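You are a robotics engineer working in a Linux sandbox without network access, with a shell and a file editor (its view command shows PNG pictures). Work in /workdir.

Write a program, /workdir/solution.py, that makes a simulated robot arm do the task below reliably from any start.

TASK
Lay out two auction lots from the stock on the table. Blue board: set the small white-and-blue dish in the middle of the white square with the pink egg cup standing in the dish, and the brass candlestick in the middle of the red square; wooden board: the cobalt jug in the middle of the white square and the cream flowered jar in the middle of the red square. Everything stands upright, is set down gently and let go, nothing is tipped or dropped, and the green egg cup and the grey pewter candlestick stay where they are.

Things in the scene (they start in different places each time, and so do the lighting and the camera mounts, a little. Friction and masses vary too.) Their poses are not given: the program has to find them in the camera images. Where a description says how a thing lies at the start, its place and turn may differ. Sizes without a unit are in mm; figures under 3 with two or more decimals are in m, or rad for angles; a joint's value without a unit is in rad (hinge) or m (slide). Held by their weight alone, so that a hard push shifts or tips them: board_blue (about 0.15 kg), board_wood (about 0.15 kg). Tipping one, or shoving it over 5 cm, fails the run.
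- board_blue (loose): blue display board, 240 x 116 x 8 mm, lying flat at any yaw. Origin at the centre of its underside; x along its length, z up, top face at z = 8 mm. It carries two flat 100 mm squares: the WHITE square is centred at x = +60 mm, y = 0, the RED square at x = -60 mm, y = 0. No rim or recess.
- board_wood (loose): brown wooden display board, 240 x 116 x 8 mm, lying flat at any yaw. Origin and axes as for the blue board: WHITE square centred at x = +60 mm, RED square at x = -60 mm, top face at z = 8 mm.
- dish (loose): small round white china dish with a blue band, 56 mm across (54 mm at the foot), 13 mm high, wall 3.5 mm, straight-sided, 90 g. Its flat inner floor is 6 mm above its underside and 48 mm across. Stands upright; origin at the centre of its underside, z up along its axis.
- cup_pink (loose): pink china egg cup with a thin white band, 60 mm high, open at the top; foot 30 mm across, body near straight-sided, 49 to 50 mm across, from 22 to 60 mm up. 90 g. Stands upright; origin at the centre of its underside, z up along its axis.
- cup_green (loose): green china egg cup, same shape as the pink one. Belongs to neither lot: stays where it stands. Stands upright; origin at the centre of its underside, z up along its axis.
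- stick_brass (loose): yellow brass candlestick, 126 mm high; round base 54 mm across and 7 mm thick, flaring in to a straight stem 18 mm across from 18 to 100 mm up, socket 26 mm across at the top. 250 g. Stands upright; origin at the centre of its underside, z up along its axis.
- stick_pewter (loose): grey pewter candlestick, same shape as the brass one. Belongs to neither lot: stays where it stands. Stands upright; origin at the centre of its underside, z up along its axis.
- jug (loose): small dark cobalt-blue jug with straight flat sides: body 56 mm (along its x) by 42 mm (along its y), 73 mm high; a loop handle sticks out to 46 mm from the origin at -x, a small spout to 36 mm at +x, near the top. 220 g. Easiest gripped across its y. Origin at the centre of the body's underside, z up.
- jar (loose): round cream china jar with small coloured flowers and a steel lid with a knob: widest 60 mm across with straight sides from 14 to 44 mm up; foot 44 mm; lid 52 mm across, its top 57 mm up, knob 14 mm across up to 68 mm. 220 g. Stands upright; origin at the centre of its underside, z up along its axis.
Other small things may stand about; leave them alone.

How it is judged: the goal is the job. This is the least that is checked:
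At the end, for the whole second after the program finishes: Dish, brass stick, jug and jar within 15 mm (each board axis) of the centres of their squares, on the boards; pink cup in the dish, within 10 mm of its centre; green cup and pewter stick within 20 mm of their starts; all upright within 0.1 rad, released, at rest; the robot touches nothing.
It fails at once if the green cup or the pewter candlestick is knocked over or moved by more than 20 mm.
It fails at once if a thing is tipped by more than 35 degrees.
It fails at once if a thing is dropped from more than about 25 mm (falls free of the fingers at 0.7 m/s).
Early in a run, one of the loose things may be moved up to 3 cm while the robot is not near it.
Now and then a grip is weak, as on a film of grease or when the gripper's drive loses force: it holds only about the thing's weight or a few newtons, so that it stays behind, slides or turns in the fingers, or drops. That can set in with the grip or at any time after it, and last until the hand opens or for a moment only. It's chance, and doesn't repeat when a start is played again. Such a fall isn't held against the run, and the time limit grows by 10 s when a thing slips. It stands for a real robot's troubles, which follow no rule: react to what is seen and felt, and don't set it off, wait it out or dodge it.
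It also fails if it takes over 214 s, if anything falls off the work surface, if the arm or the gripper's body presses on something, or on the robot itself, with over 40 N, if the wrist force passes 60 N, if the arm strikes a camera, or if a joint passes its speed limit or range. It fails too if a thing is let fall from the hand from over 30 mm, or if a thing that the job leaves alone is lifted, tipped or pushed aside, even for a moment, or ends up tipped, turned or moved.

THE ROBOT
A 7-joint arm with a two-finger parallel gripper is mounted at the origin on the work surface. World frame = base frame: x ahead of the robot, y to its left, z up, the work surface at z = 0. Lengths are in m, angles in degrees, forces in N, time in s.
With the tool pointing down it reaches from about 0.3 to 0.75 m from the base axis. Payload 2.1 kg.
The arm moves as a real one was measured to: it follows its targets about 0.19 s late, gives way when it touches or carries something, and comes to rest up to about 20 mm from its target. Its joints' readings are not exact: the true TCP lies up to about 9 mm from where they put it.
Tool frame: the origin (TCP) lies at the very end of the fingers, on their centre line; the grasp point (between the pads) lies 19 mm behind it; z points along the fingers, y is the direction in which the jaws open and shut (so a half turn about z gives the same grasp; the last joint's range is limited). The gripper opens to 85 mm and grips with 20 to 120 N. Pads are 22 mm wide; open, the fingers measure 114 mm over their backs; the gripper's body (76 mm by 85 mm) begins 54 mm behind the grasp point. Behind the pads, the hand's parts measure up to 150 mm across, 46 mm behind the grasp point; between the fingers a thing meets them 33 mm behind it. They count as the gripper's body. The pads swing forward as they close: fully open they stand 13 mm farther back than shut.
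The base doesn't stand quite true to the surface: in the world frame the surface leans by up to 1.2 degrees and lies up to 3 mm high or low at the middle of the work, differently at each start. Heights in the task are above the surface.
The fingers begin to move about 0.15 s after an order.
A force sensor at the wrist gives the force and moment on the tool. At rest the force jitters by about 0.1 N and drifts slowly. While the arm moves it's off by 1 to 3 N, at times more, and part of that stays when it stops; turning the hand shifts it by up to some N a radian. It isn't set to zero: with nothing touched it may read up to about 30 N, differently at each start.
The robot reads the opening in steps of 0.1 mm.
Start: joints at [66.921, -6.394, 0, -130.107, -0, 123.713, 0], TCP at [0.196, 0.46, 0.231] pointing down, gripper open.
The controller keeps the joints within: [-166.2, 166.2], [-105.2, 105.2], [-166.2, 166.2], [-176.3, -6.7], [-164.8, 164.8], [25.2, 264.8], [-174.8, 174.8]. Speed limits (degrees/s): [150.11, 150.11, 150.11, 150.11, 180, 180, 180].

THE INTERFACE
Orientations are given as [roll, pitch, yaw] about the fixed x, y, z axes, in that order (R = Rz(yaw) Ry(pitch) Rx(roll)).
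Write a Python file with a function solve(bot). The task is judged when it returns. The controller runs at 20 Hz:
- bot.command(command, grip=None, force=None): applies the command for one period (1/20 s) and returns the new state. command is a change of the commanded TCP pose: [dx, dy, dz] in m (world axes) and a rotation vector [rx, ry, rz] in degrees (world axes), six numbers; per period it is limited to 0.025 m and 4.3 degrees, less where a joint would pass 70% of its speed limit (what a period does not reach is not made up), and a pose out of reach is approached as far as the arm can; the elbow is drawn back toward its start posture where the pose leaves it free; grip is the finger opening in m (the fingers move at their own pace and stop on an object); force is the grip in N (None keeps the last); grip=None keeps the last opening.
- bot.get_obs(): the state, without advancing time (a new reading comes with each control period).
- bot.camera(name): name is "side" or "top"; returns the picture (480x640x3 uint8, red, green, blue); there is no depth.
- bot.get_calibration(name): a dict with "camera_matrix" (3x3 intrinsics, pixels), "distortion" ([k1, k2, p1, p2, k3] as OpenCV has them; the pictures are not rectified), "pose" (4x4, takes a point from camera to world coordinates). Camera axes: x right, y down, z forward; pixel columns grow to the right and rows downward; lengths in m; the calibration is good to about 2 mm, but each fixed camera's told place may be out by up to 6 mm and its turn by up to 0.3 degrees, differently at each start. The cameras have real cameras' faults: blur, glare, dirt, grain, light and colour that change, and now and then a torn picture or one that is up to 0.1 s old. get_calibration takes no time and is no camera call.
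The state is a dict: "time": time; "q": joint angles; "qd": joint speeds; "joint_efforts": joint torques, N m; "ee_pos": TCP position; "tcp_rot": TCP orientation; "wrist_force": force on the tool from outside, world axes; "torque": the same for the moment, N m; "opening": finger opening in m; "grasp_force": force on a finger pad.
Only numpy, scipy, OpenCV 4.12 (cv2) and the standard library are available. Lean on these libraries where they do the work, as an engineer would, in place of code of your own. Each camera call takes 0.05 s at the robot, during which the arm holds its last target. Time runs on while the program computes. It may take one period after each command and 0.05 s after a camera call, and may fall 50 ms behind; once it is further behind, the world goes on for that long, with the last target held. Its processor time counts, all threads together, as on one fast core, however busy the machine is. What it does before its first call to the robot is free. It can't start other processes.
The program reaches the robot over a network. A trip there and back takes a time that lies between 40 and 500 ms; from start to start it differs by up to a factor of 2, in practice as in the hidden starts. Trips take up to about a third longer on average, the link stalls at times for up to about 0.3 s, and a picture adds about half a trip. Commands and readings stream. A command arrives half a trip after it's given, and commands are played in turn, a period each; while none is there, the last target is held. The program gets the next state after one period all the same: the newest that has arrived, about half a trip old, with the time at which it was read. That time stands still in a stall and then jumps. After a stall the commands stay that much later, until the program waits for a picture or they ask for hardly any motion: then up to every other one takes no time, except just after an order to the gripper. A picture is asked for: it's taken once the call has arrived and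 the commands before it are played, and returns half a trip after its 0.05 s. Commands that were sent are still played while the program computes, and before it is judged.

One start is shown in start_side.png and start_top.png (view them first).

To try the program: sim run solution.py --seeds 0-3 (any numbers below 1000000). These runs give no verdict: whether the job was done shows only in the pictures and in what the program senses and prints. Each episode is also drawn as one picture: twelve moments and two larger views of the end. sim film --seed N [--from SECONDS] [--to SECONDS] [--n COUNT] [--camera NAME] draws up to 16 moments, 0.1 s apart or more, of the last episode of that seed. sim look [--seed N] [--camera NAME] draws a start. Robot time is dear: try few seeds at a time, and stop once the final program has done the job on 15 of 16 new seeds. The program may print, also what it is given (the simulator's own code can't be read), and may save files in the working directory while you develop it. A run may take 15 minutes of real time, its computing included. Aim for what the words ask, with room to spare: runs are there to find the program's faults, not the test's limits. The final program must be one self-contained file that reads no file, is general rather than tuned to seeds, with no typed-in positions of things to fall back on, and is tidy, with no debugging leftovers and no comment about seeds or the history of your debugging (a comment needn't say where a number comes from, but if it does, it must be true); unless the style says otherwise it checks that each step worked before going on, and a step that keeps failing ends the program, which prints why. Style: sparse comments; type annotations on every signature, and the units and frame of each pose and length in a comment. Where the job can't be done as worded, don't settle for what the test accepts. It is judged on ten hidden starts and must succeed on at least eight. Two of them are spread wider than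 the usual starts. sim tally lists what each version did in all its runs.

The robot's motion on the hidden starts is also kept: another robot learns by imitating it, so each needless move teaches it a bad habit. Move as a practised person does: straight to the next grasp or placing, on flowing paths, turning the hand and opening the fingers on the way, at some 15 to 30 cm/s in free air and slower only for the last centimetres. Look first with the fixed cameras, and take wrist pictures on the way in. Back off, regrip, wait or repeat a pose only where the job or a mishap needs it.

View /workdir/start_side.png

View /workdir/start_top.png

```bash
cd /workdir; ls -la; sim --help; sim run --help; sim look --help; sim film --help; nproc; python3 -V; python3 -c "import numpy,scipy,cv2;print(numpy.__version__,scipy.__version__,cv2.__version__)"
```

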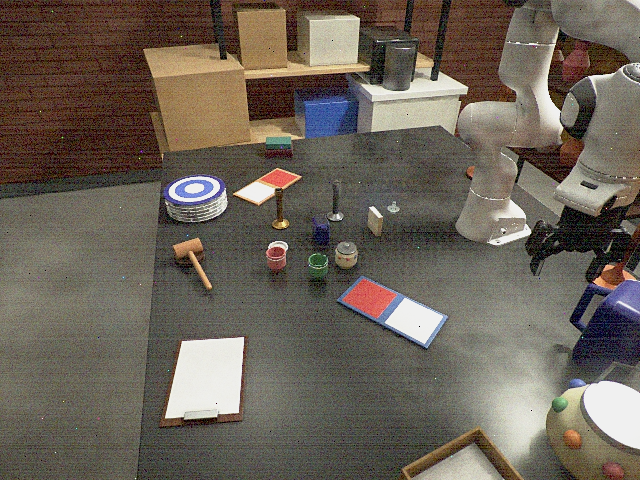

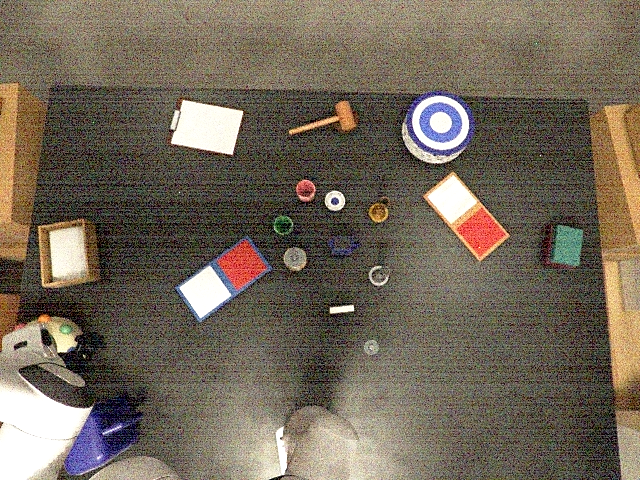

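```text
total 1496
drwxr-xr-x  3 agent agent   4096 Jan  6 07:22 .
drwxr-xr-x 23 root  root    4096 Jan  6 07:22 ..
drwxr-xr-x  2 agent agent   4096 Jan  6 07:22 pics
-rw-r--r--  1 agent agent 709373 Jan  1  1970 start_side.png
-rw-r--r--  1 agent agent 805372 Jan  1  1970 start_top.png
usage: sim [-h] {run,look,film,tally} ...

positional arguments:
  {run,look,film,tally}

options:
  -h, --help            show this help message and exit
usage: sim run [-h] [--seeds SEEDS] [--film] program

positional arguments:
  program

options:
  -h, --help     show this help message and exit
  --seeds SEEDS
  --film
usage: sim look [-h] [--seed SEED] [--camera CAMERA]

options:
  -h, --help       show this help message and exit
  --seed SEED
  --camera CAMERA
usage: sim film [-h] [--seed SEED] [--from START] [--to STOP] [--n N]
                [--camera CAMERA]

options:
  -h, --help       show this help message and exit
  --seed SEED
  --from START
  --to STOP
  --n N
  --camera CAMERA
4
Python 3.13.15
2.3.5 1.16.1 4.12.0
```

```bash
cd /workdir; mkdir -p data dev; cat > dev/cap.py <<'E'
import numpy as np, pickle, time, os
def solve(bot):
    d={'obs':bot.get_obs(),'cal':{n:bot.get_calibration(n) for n in('top','side')},'top':[],'side':[],'t':[]}
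    for i in range(4):
        for n in('top','side'):
            d[n].append(bot.camera(n)); d['t'].append(bot.get_obs()['time'])
    k=len(os.listdir('/workdir/data'))
    pickle.dump(d,open(f'/workdir/data/cap_{time.time():.3f}.pkl','wb'))
    np.set_printoptions(precision=4,suppress=True)
    print(d['obs'],d['cal'],d['t'])
E
time sim run dev/cap.py --seeds 0-1; ls data pics; sim tally
```

```text
seed 0: ran (3.77 s)
  peaks (forces smoothed over 0.04 s; joint_speed as a share of its limit): {'wrist_N': 0.03, 'joint_speed': 0.0}
  printed:
    {'time': 0.0, 'q': array([  66.9205,   -6.0443,    0.0019, -130.0723,   -0.0005,  123.7153,
              0.0019]), 'qd': array([-0.1187, -0.0379, -0.0992, -0.0127,  0.0542,  0.1712,  0.0661]), 'joint_efforts': array([ -0.132 , -28.0005,  -0.2522,  23.2539,   0.6583,   2.5184,
            -0.0595]), 'ee_pos': array([0.1959, 0.4597, 0.2285]), 'tcp_rot': array([179.9994,   0.3127,  66.9208]), 'wrist_force': array([  3.3715,   6.4188, -10.7476]), 'torque': array([ 0.1502, -0.204 , -0.0779]), 'grasp_force': 0.0, 'opening': 0.08537600000000001} {'top': {'camera_matrix': array([[431.4   ,   0.    , 329.1467],
           [  0.    , 430.9333, 240.1   ],
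           [  0.    ,   0.    ,   1.    ]]), 'distortion': array([-0.0546,  0.0641,  0.0003, -0.    , -0.0207]), 'pose': array([[ 0.0109, -0.9827,  0.1847,  0.2996],
           [-0.9999, -0.0088,  0.0121, -0.0436],
           [-0.0103, -0.1848, -0.9827,  1.1742],
           [ 0.    ,  0.    ,  0.    ,  1.    ]])}, 'side': {'camera_matrix': array([[413.0867,   0.    , 319.5   ],
           [  0.    , 413.0867, 239.5   ],
           [  0.    ,   0.    ,   1.    ]]), 'distortion': array([-0.,  0.,  0.,  0.,  0.]), 'pose': array([[-0.9741,  0.1381, -0.1789,  0.724 ],
           [ 0.226 ,  0.5961, -0.7705,  0.8595],
           [ 0.0003, -0.791 , -0.6119,  0.7445],
           [ 0.    ,  0.    ,  0.    ,  1.    ]])}} [0.2083, 0.55, 0.8417, 1.1667, 1.475, 1.775, 2.0917, 2.3917]
seed 1: ran (3.48 s)
  peaks (forces smoothed over 0.04 s; joint_speed as a share of its limit): {'wrist_N': 0.04, 'joint_speed': 0.0}
  printed:
    {'time': 0.0, 'q': array([  66.9217,   -6.0402,    0.0002, -130.0732,   -0.0003,  123.7189,
             -0.0005]), 'qd': array([-0.1007,  0.0113,  0.128 ,  0.1115,  0.0757,  0.0675, -0.0064]), 'joint_efforts': array([ -0.4187, -27.5445,  -0.5664,  23.4182,   0.668 ,   2.5581,
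            -0.0602]), 'ee_pos': array([0.1959, 0.4597, 0.2285]), 'tcp_rot': array([179.9997,   0.3141,  66.9226]), 'wrist_force': array([ 0.939 , -6.1629, -2.7726]), 'torque': array([-0.0626,  0.0111, -0.0735]), 'grasp_force': 0.0, 'opening': 0.08537600000000001} {'top': {'camera_matrix': array([[431.4   ,   0.    , 329.1467],
           [  0.    , 430.9333, 240.1   ],
           [  0.    ,   0.    ,   1.    ]]), 'distortion': array([-0.0546,  0.0641,  0.0003, -0.    , -0.0207]), 'pose': array([[ 0.0146, -0.9846,  0.1744,  0.3177],
           [-0.9995, -0.0192, -0.025 , -0.0085],
           [ 0.028 , -0.1739, -0.9844,  1.1567],
           [ 0.    ,  0.    ,  0.    ,  1.    ]])}, 'side': {'camera_matrix': array([[413.0867,   0.    , 319.5   ],
           [  0.    , 413.0867, 239.5   ],
           [  0.    ,   0.    ,   1.    ]]), 'distortion': array([-0.,  0.,  0.,  0.,  0.]), 'pose': array([[-0.9651,  0.143 , -0.2193,  0.7522],
           [ 0.2614,  0.5712, -0.7781,  0.866 ],
           [ 0.014 , -0.8083, -0.5886,  0.7229],
           [ 0.    ,  0.    ,  0.    ,  1.    ]])}} [0.1917, 0.425, 0.7167, 0.9917, 1.2917, 1.5917, 1.85, 2.1]
2 run
data:
cap_1799220180.397.pkl
cap_1799220180.460.pkl

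pics:
version 1, dev/cap.py: 2 runs, on seeds 0-1; peak wrist force 0 N, highest fall 0 mm, largest shift of a thing to be left alone 0 mm
The program as it stands hasn't run.

real	0m10.890s
user	0m0.028s
sys	0m0.005s
```

```bash
cd /workdir; time sim run dev/cap.py --seeds 2-11 | grep -E "seed|\[0\.[0-9]+, " | cut -c1-200; ls data pics; sim look --seed 20; ls pics
```

```text
seed 2: ran (3.3 s)
            -0.0655]), 'ee_pos': array([0.1958, 0.4597, 0.2285]), 'tcp_rot': array([179.9987,   0.3093,  66.9248]), 'wrist_force': array([-0.2526, -2.3126, -9.2349]), 'torque': array([ 0.0881,  0.1307
           [ 0.    ,  0.    ,  0.    ,  1.    ]])}} [0.1667, 0.4167, 0.675, 0.9333, 1.1583, 1.4167, 1.6833, 1.9417]
seed 3: ran (4.16 s)
            -0.0594]), 'ee_pos': array([0.1959, 0.4597, 0.2285]), 'tcp_rot': array([-179.9985,    0.3111,   66.9181]), 'wrist_force': array([3.043 , 0.0226, 0.3522]), 'torque': array([-0.0012, -0.0462
           [ 0.    ,  0.    ,  0.    ,  1.    ]])}} [0.2583, 0.5917, 0.9333, 1.2917, 1.6583, 2.0167, 2.3917, 2.75]
seed 4: ran (4.63 s)
            -0.0679]), 'ee_pos': array([0.1959, 0.4597, 0.2285]), 'tcp_rot': array([179.9999,   0.313 ,  66.9246]), 'wrist_force': array([-7.6128, -0.6684, -2.2845]), 'torque': array([ 0.0211,  0.225 
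           [ 0.    ,  0.    ,  0.    ,  1.    ]])}} [0.3083, 0.7, 1.075, 1.5333, 1.8917, 2.325, 2.7583, 3.2167]
seed 5: ran (3.86 s)
            -0.0567]), 'ee_pos': array([0.1958, 0.4597, 0.2285]), 'tcp_rot': array([-179.9998,    0.313 ,   66.9247]), 'wrist_force': array([ 1.4434, -7.5406, -1.4836]), 'torque': array([-0.4461, -0.1
           [ 0.    ,  0.    ,  0.    ,  1.    ]])}} [0.425, 0.7167, 1.0, 1.3, 1.6083, 1.8917, 2.1917, 2.4833]
seed 6: ran (3.45 s)
            -0.0639]), 'ee_pos': array([0.1959, 0.4597, 0.2285]), 'tcp_rot': array([179.9983,   0.3108,  66.922 ]), 'wrist_force': array([-3.3254,  8.5613,  0.948 ]), 'torque': array([0.2307, 0.0854, 
           [ 0.    ,  0.    ,  0.    ,  1.    ]])}} [0.175, 0.4083, 0.6667, 0.9083, 1.3583, 1.5917, 1.8417, 2.0833]
seed 7: ran (4.07 s)
            -0.0588]), 'ee_pos': array([0.1959, 0.4596, 0.2285]), 'tcp_rot': array([-179.9999,    0.3141,   66.9211]), 'wrist_force': array([ 1.8031, -6.0091,  0.6581]), 'torque': array([-0.1378, -0.0
           [ 0.    ,  0.    ,  0.    ,  1.    ]])}} [0.225, 0.5583, 0.9083, 1.225, 1.6417, 1.9833, 2.3167, 2.675]
seed 8: ran (3.9 s)
            -0.0652]), 'ee_pos': array([0.1959, 0.4597, 0.2285]), 'tcp_rot': array([-179.9991,    0.31  ,   66.9186]), 'wrist_force': array([-0.1468,  0.27  ,  5.4452]), 'torque': array([-0.0509,  0.0
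           [ 0.    ,  0.    ,  0.    ,  1.    ]])}} [0.2417, 0.5333, 0.8417, 1.15, 1.4417, 1.75, 2.0417, 2.5167]
seed 9: ran (3.51 s)
            -0.0687]), 'ee_pos': array([0.1958, 0.4597, 0.2285]), 'tcp_rot': array([179.9981,   0.3096,  66.9263]), 'wrist_force': array([-3.3359, -2.2273, -4.7203]), 'torque': array([ 0.0571, -0.0965
           [ 0.    ,  0.    ,  0.    ,  1.    ]])}} [0.2, 0.475, 0.725, 1.0333, 1.3167, 1.5917, 1.8667, 2.1417]
seed 10: ran (4.02 s)
            -0.0678]), 'ee_pos': array([0.1959, 0.4597, 0.2285]), 'tcp_rot': array([-179.9997,    0.3139,   66.9228]), 'wrist_force': array([ 2.1864, 11.1474,  6.4961]), 'torque': array([-0.4226, -0.0
           [ 0.    ,  0.    ,  0.    ,  1.    ]])}} [0.25, 0.55, 0.875, 1.2833, 1.65, 1.9833, 2.3083, 2.625]
seed 11: ran (3.73 s)
            -0.0632]), 'ee_pos': array([0.1959, 0.4597, 0.2285]), 'tcp_rot': array([-179.9995,    0.3142,   66.9211]), 'wrist_force': array([-5.028 ,  3.2292, -3.8673]), 'torque': array([-0.0524, -0.0
           [ 0.    ,  0.    ,  0.    ,  1.    ]])}} [0.2, 0.5, 0.8083, 1.1583, 1.4417, 1.7167, 2.0583, 2.35]
data:
cap_1799220180.397.pkl
cap_1799220180.460.pkl
cap_1799220194.911.pkl
cap_1799220195.677.pkl
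cap_1799220196.657.pkl
cap_1799220197.951.pkl
cap_1799220206.639.pkl
cap_1799220207.960.pkl
cap_1799220209.257.pkl
cap_1799220210.536.pkl
cap_1799220217.234.pkl
cap_1799220218.229.pkl

pics:
picture: /workdir/pics/look_1.png
look_1.png

real	0m33.838s
user	0m0.037s
sys	0m0.004s
```

```bash
cd /workdir; cat > dev/view.py <<'E'
import pickle,glob,numpy as np,cv2
D=[pickle.load(open(f,'rb')) for f in sorted(glob.glob('data/cap*'))]
for n in('top','side'):
    ims=[np.mean(d[n],0).astype(np.uint8)[...,::-1] for d in D]
    cv2.imwrite(f'pics/all_{n}.png',np.vstack([np.hstack(ims[i:i+3]) for i in range(0,12,3)]))
E
python3 dev/view.py
```

View /workdir/pics/all_top.png

View /workdir/pics/all_side.png

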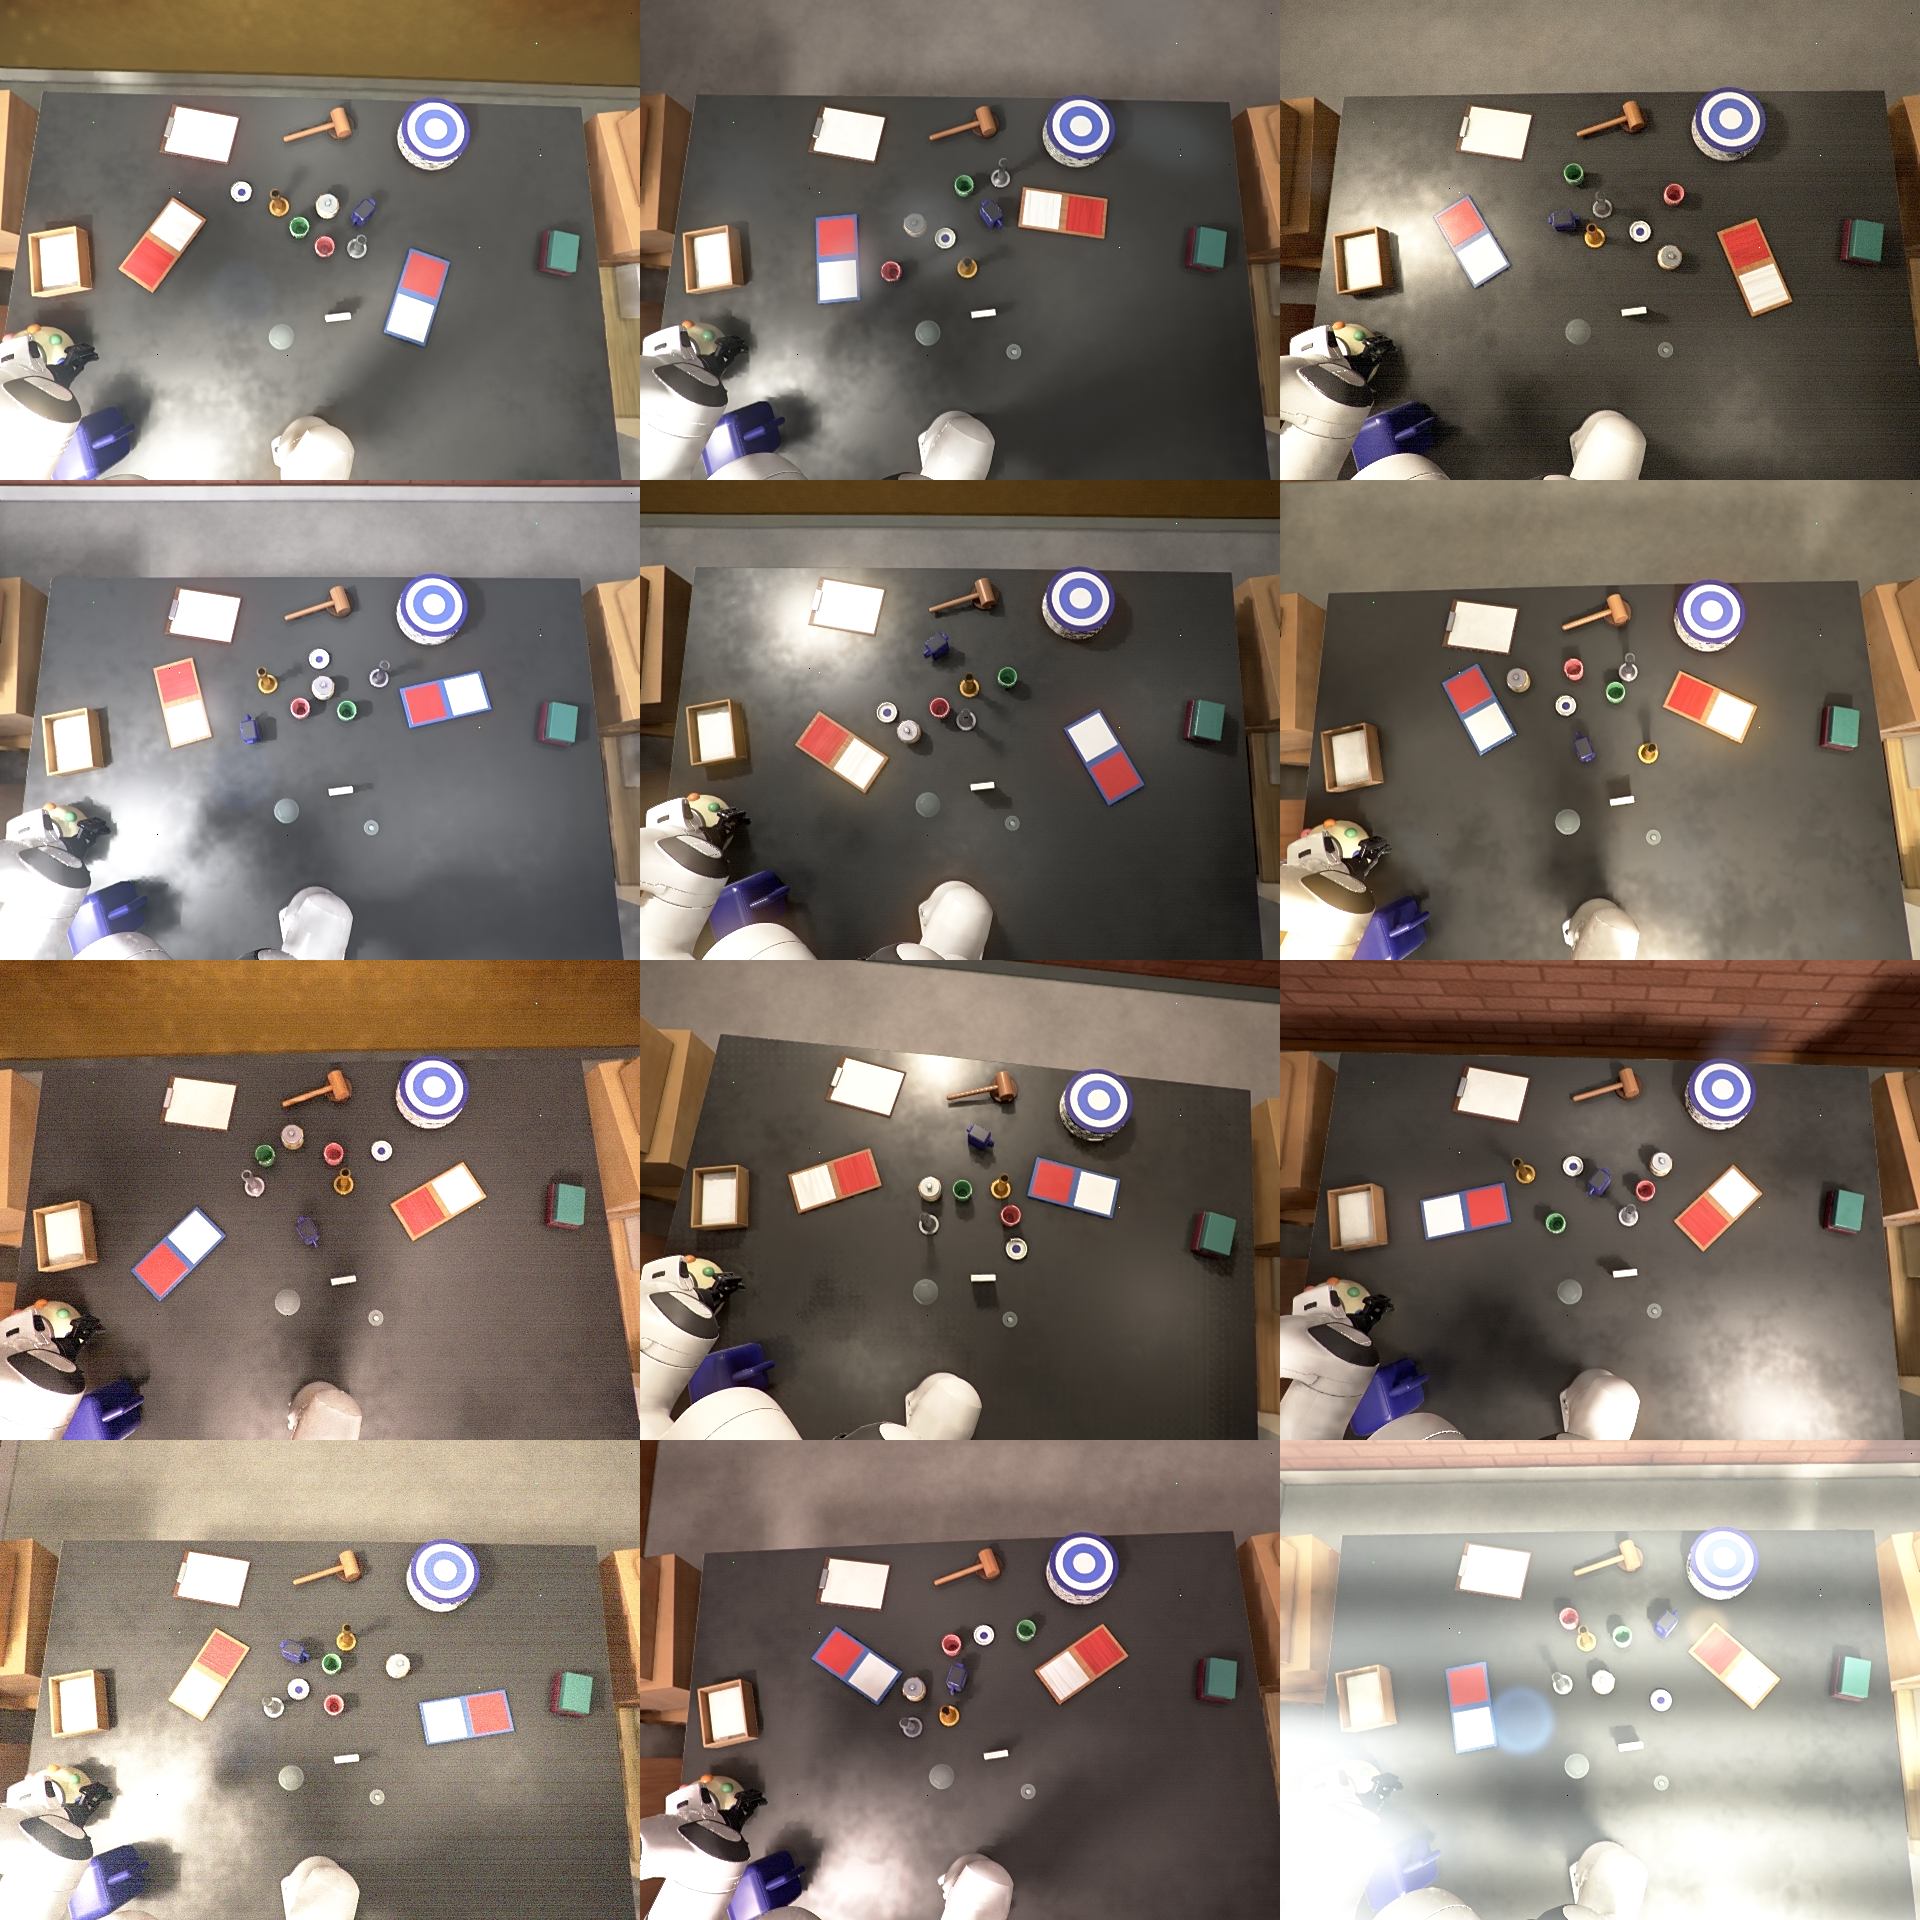

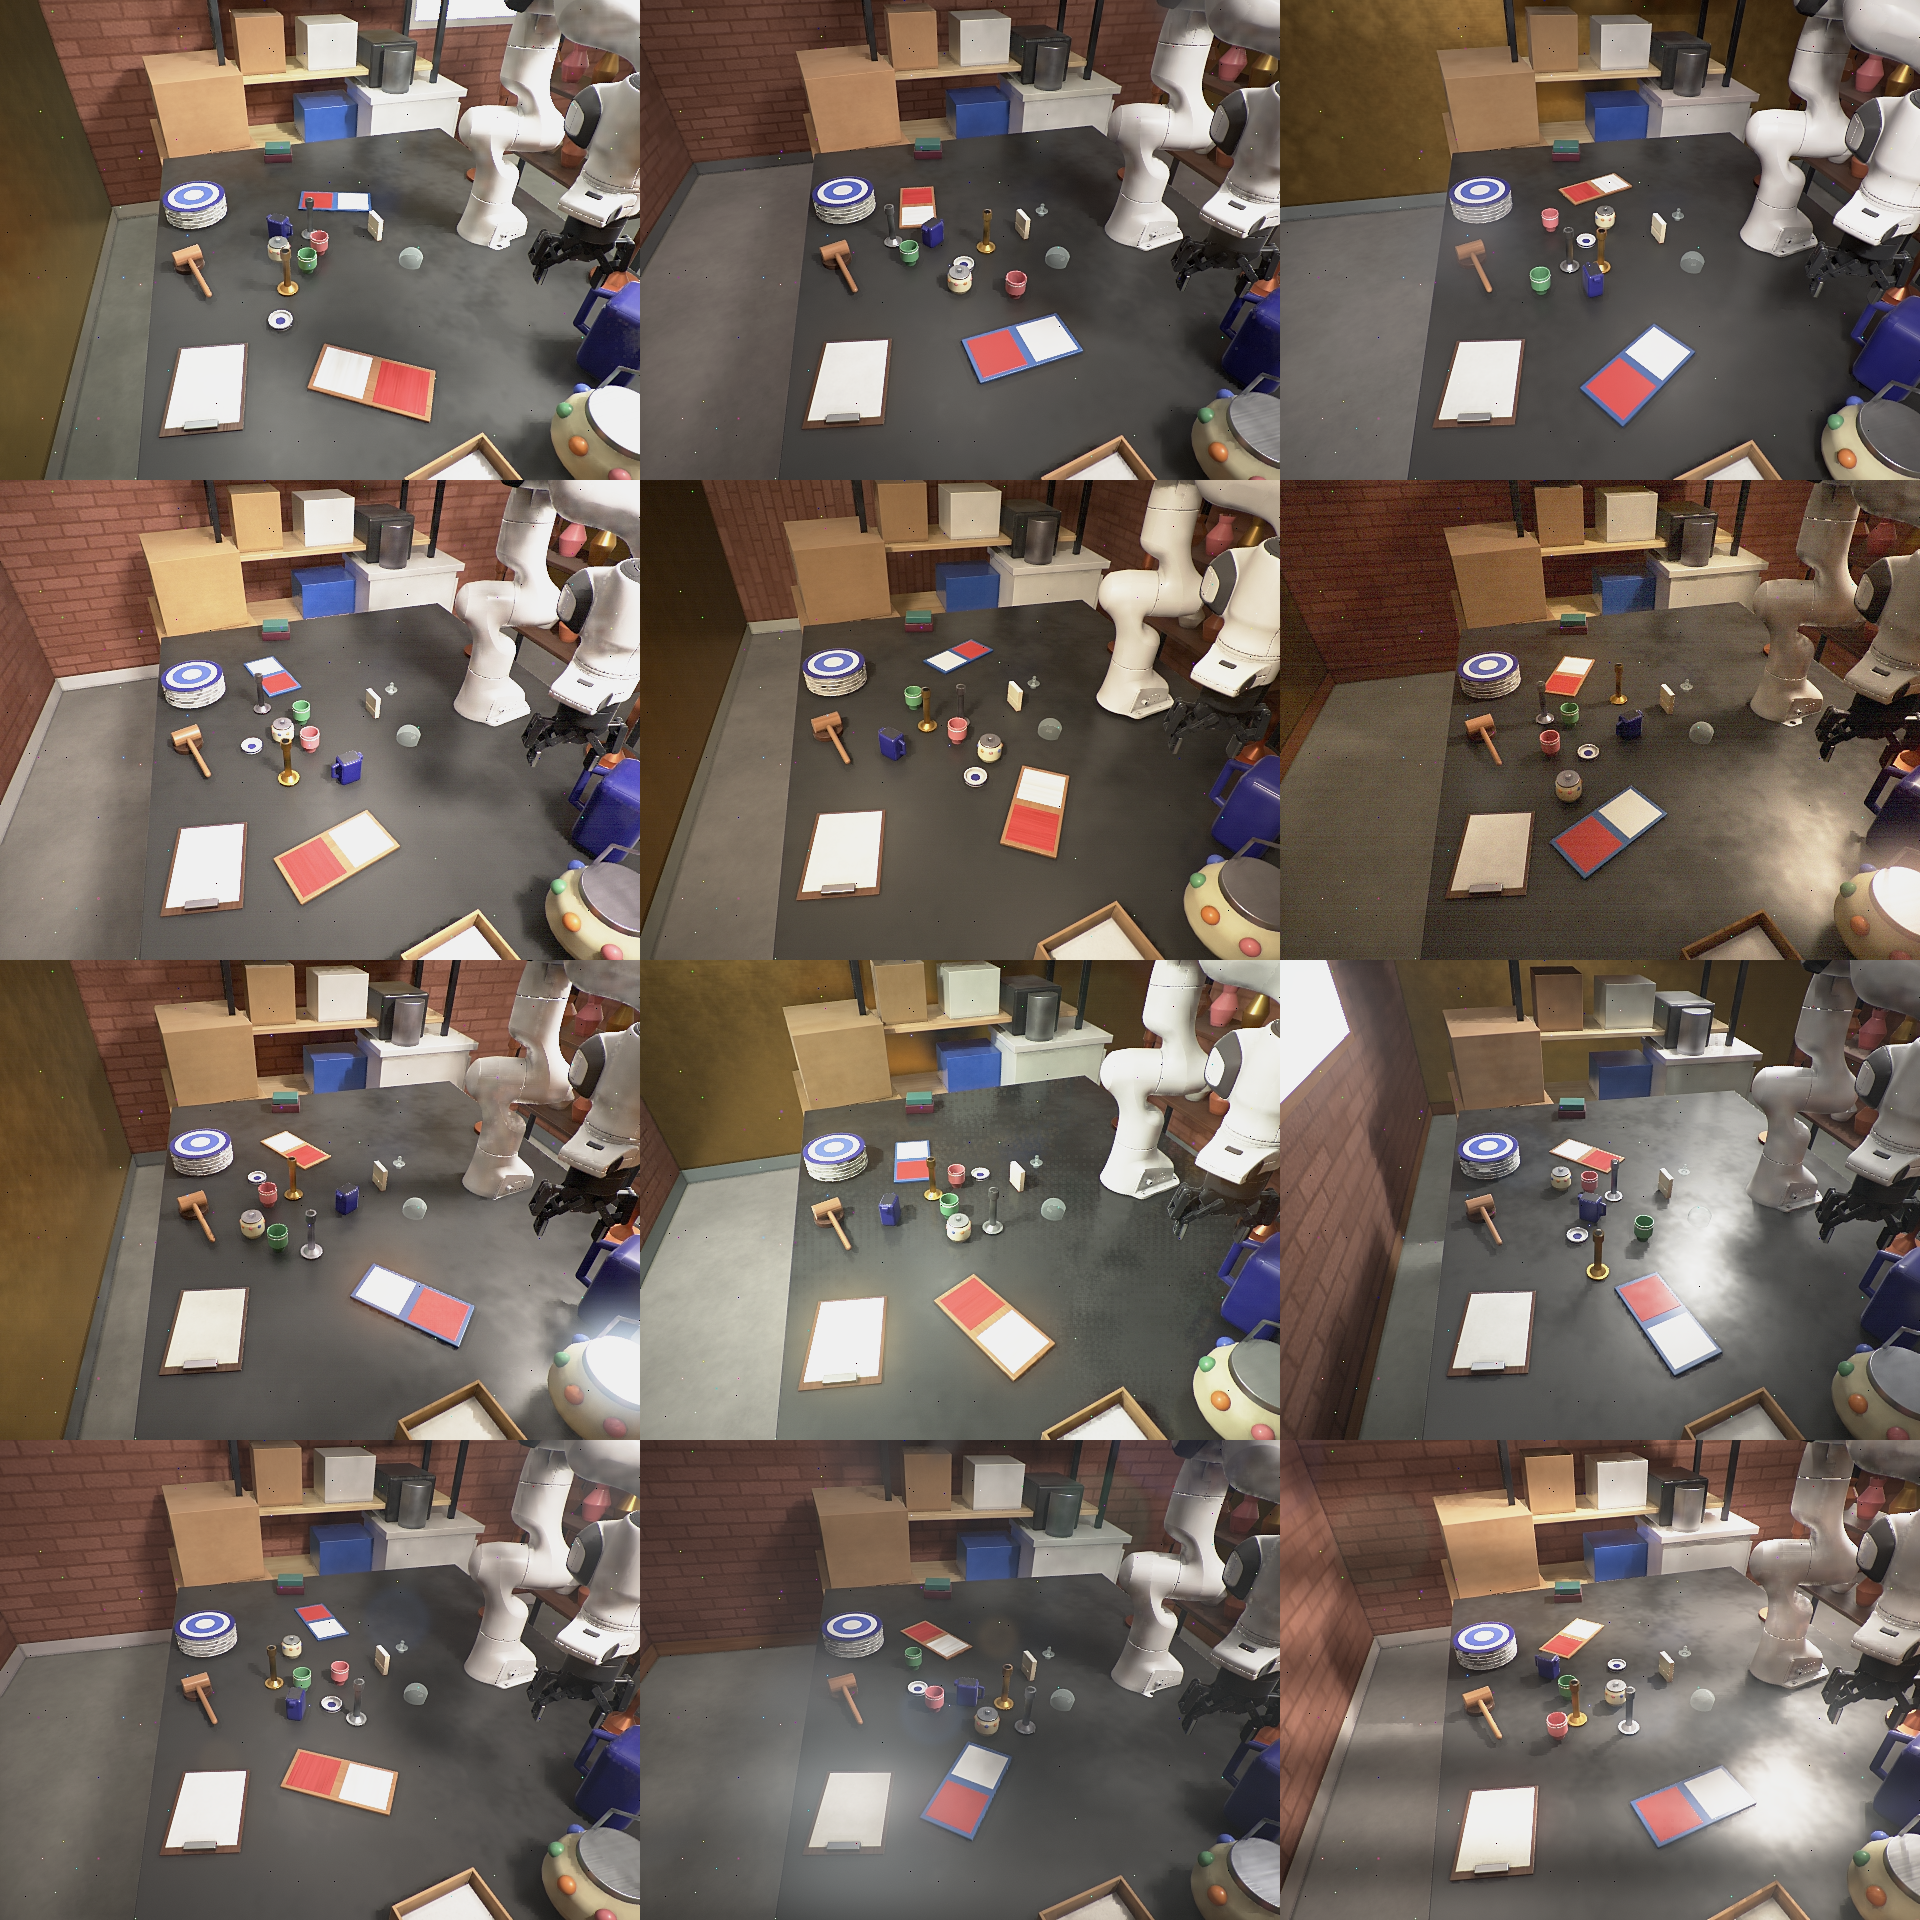

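```bash
cd /workdir; cat > dev/view2.py <<'E'
import pickle,glob,numpy as np,cv2
D=[pickle.load(open(f,'rb')) for f in sorted(glob.glob('data/cap*'))]
for n,(x0,y0,w,h) in(('top',(230,150,190,160)),('side',(225,175,190,160))):
    ims=[cv2.resize(np.mean(d[n],0).astype(np.uint8)[y0:y0+h,x0:x0+w,::-1],None,fx=3.4,fy=3.4,interpolation=cv2.INTER_CUBIC) for d in D]
    cv2.imwrite(f'pics/all_{n}.png',np.vstack([np.hstack(ims[i:i+3]) for i in range(0,12,3)]))
E
python3 dev/view2.py
```

View /workdir/pics/all_top.png

View /workdir/pics/all_side.png

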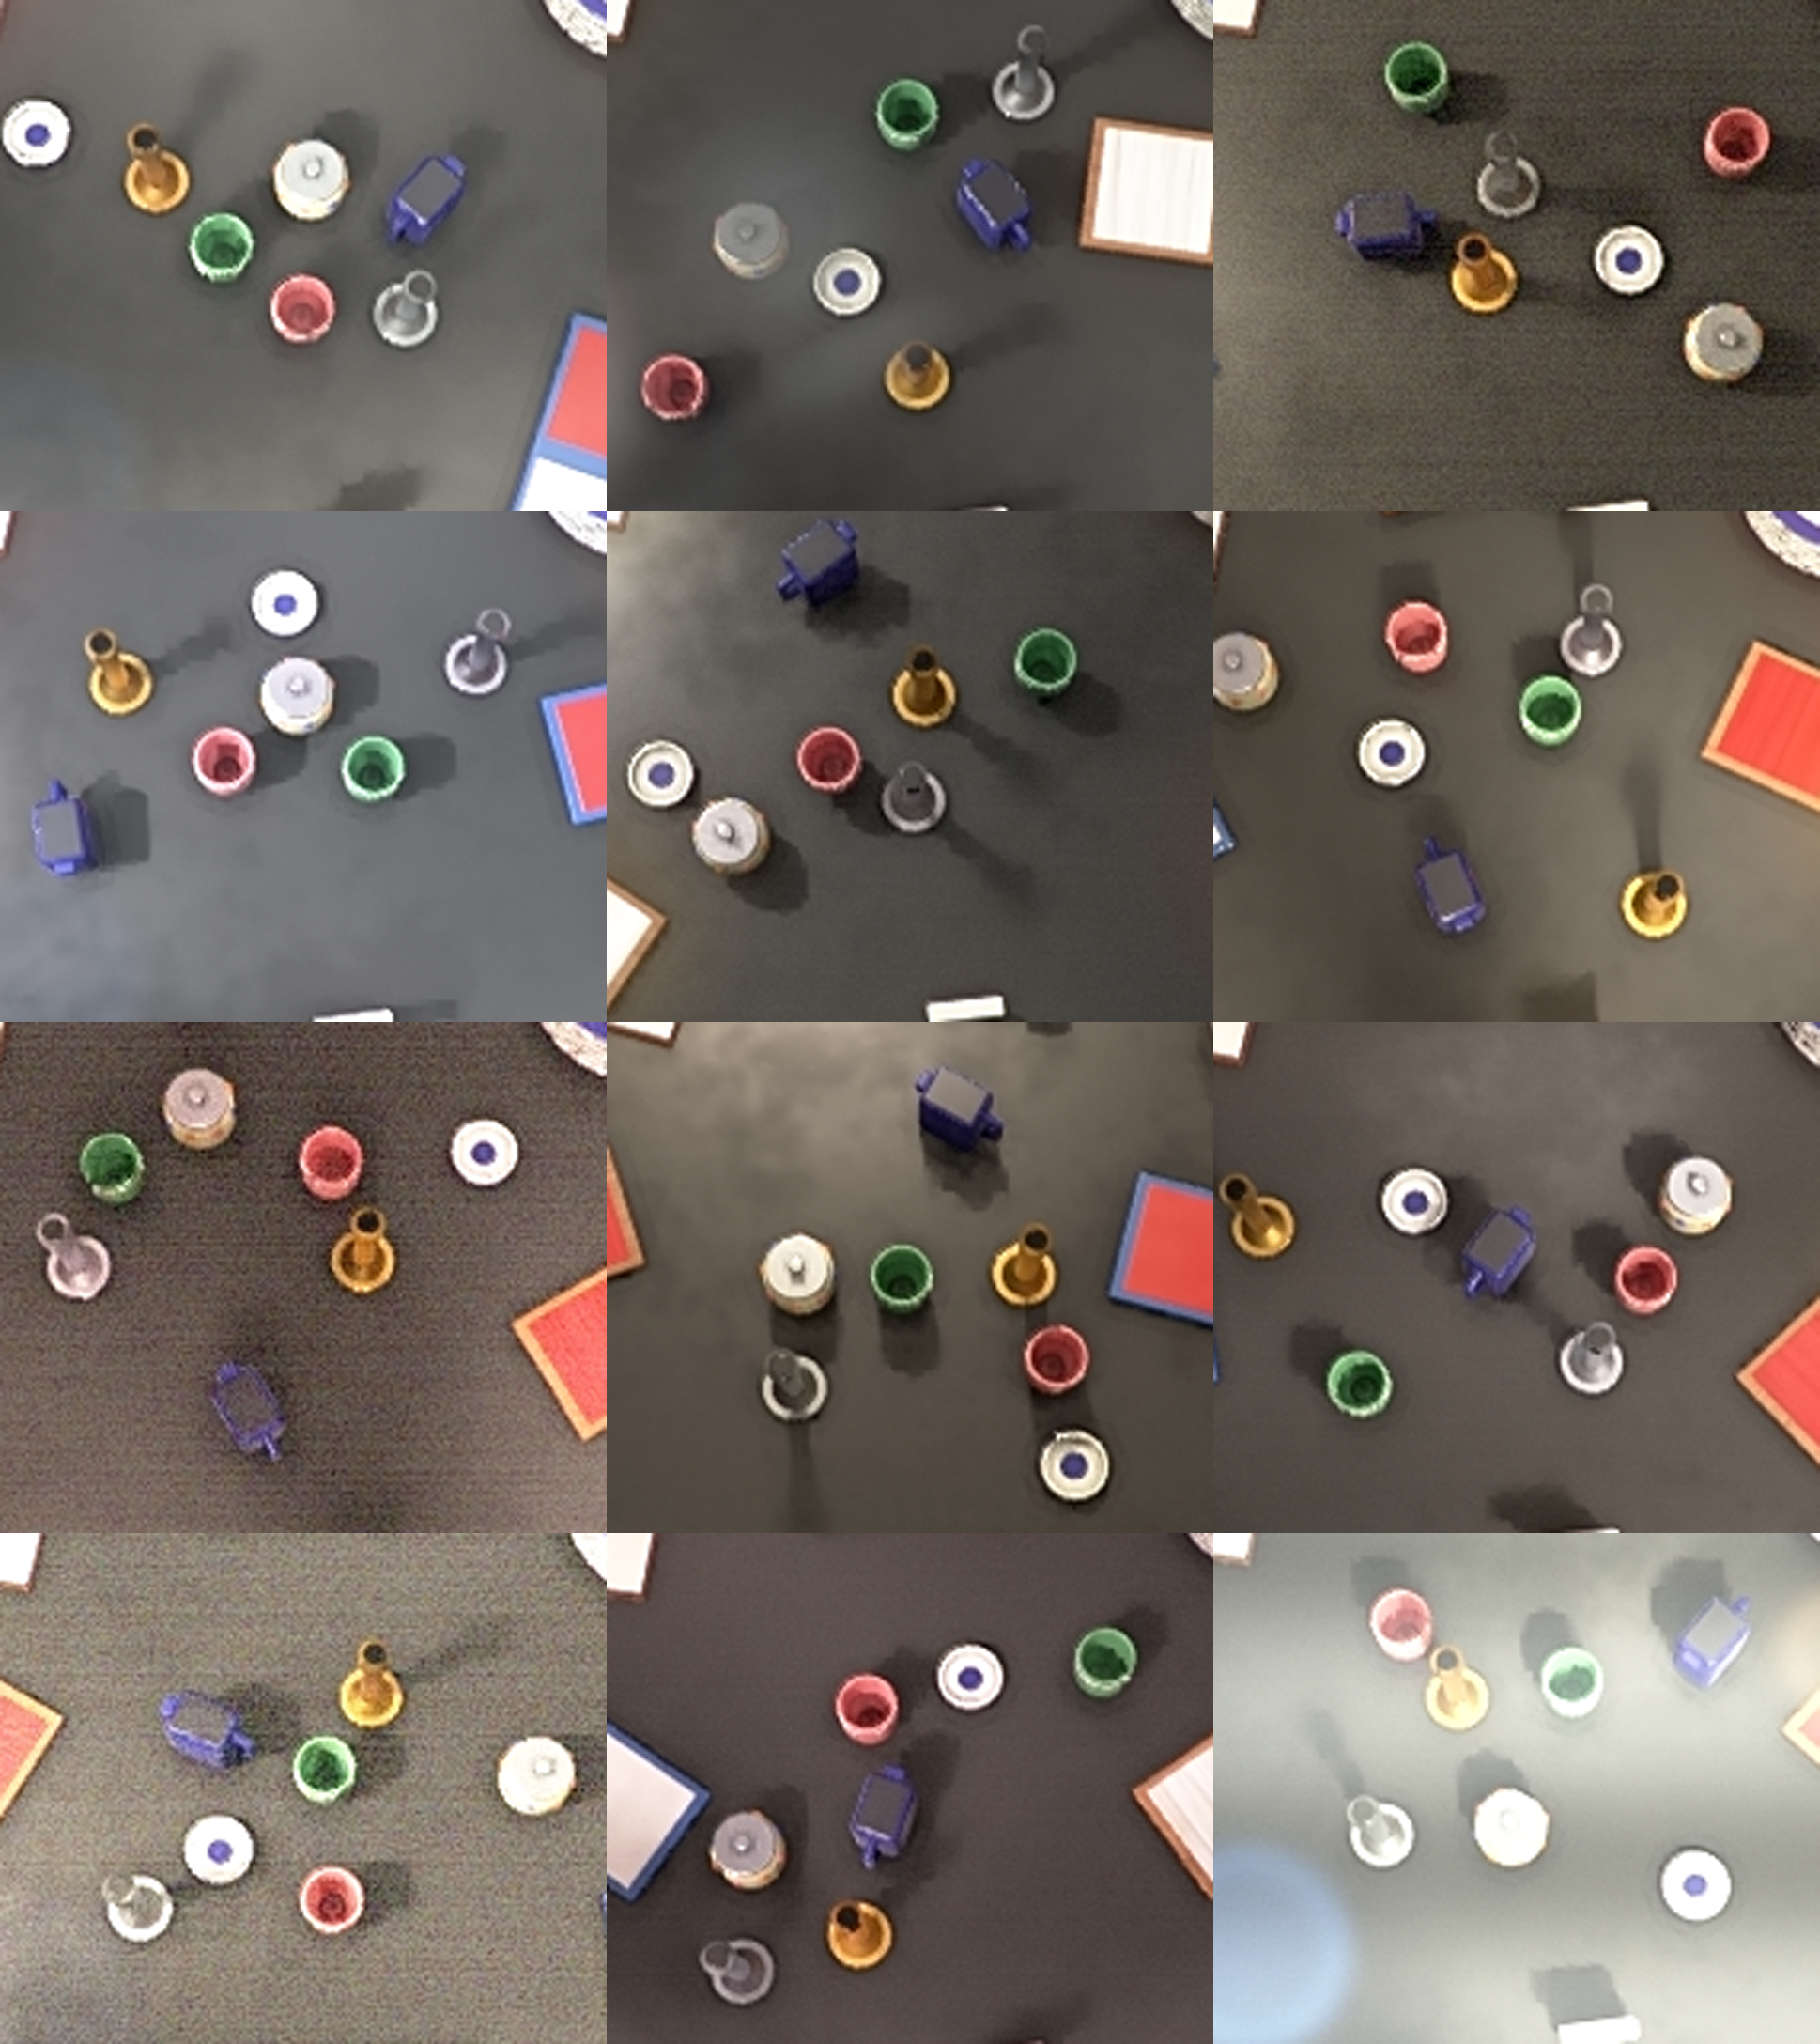

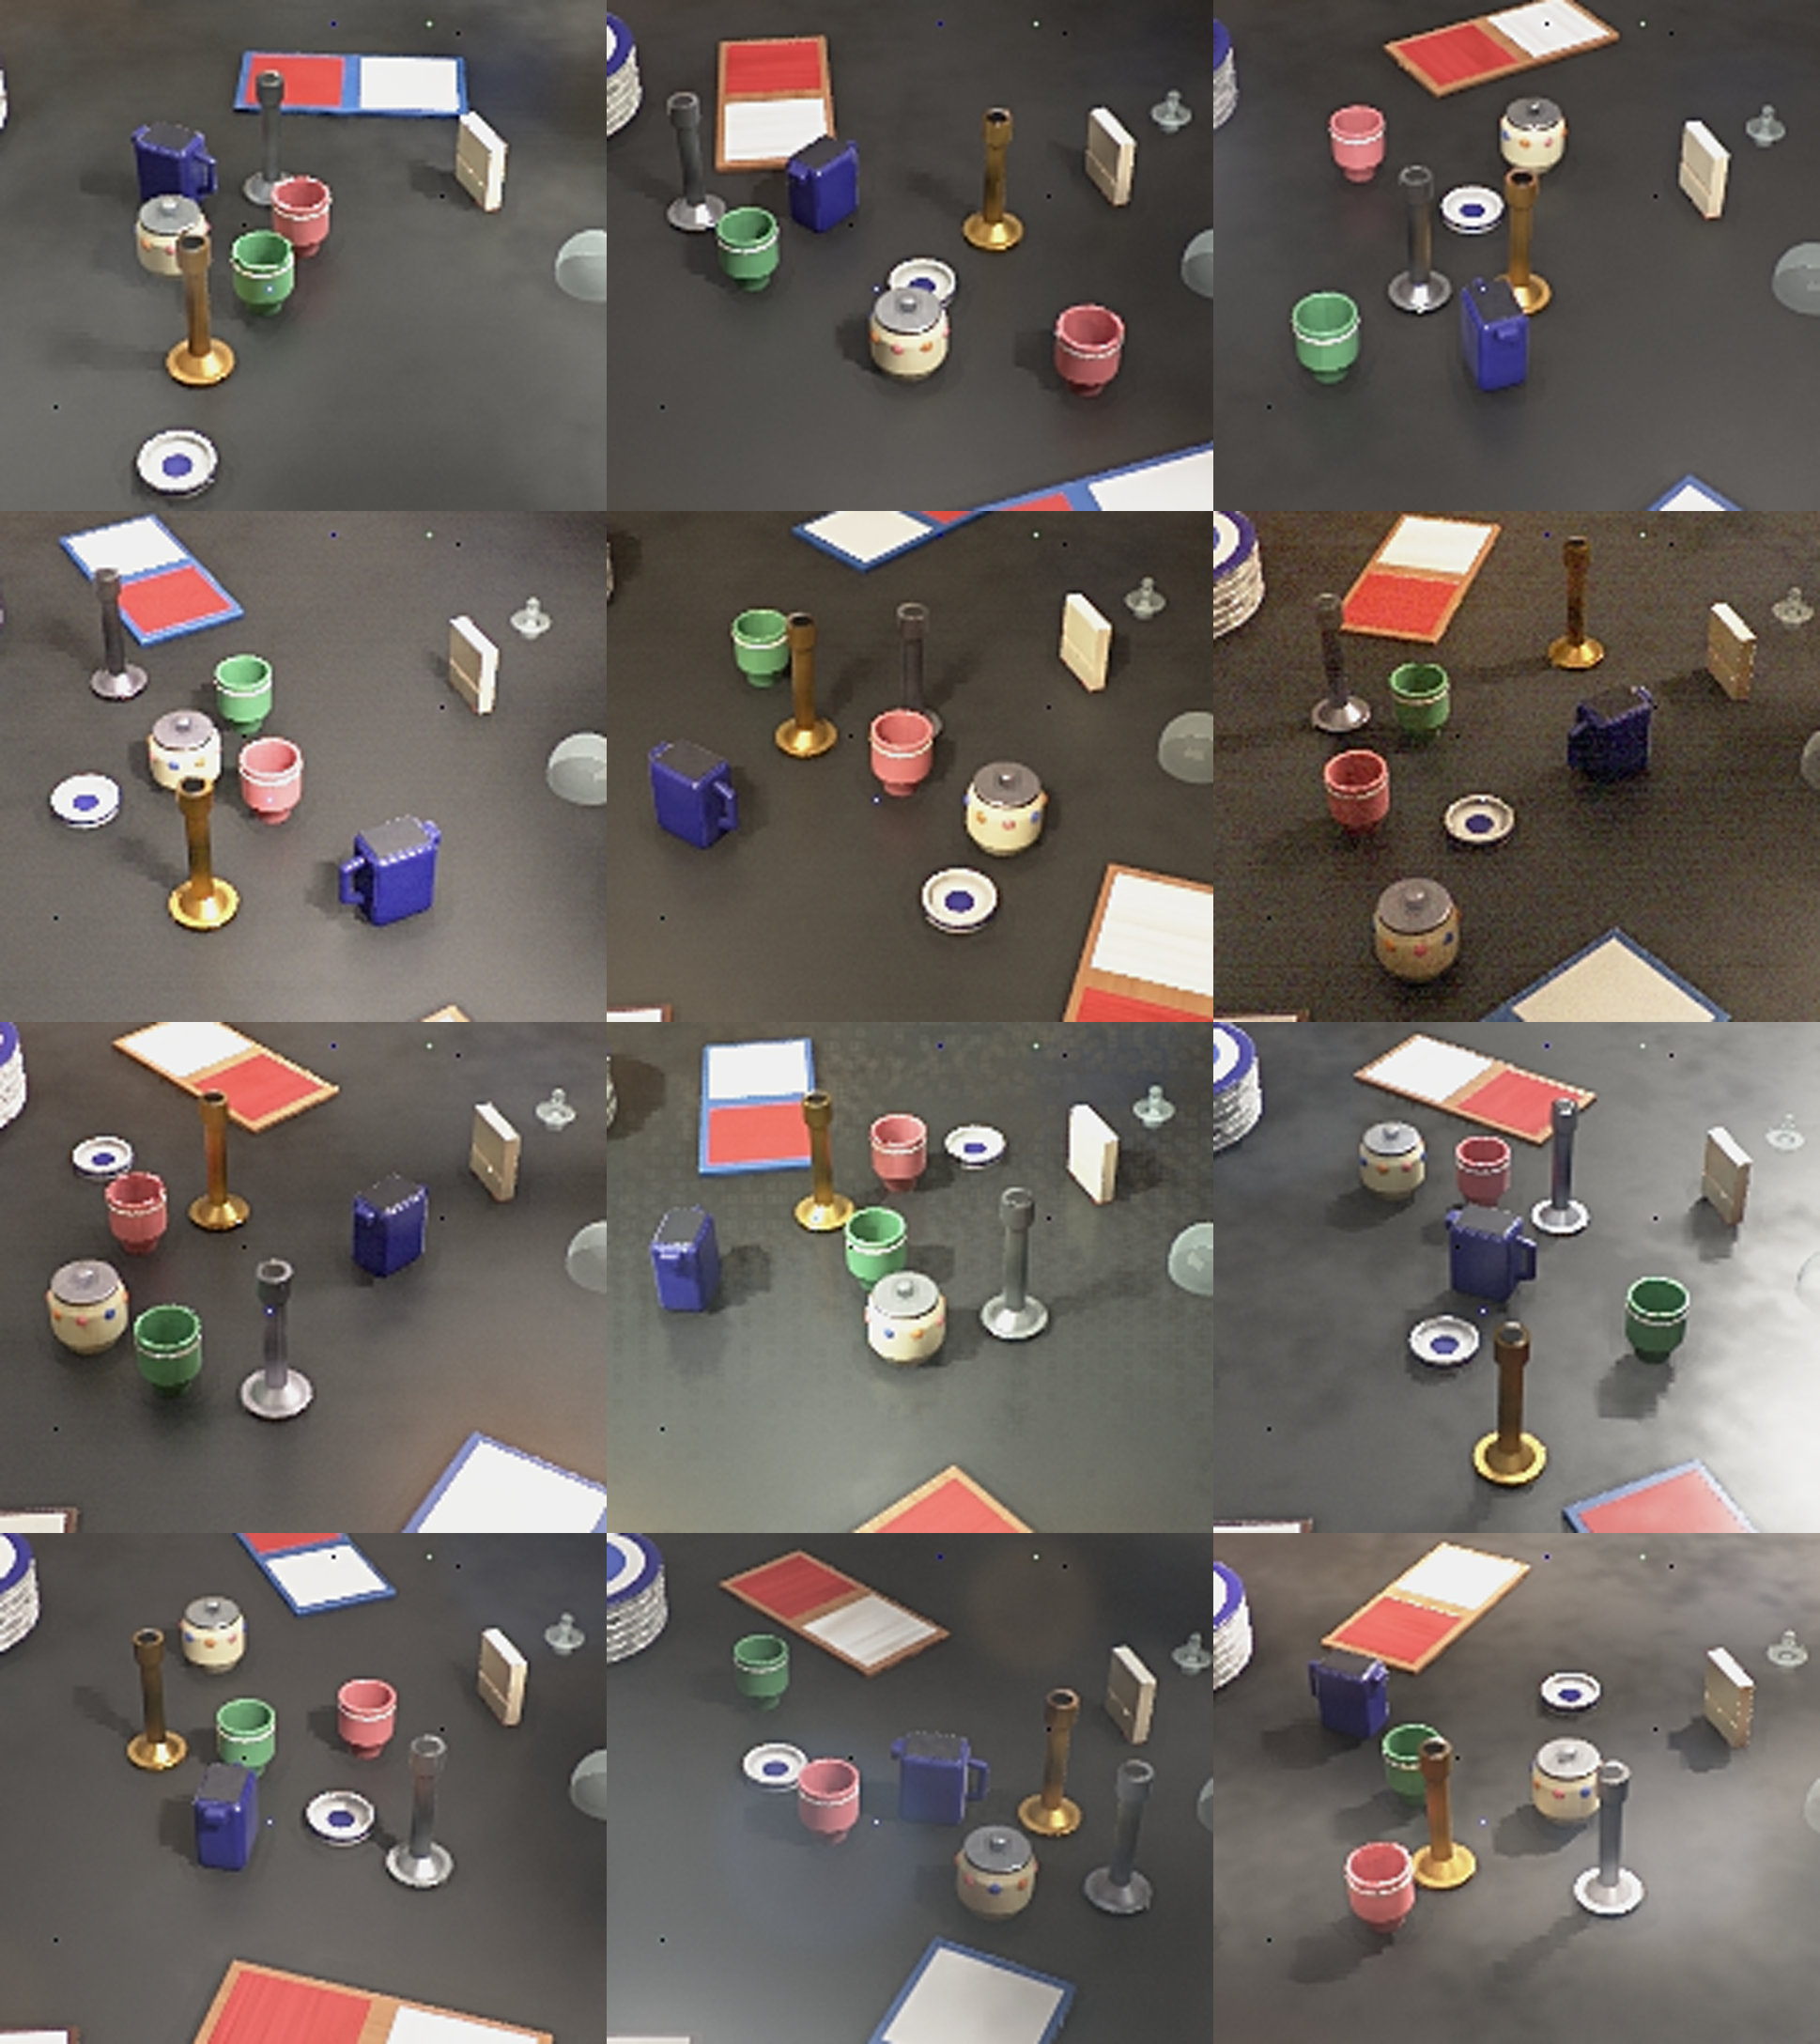

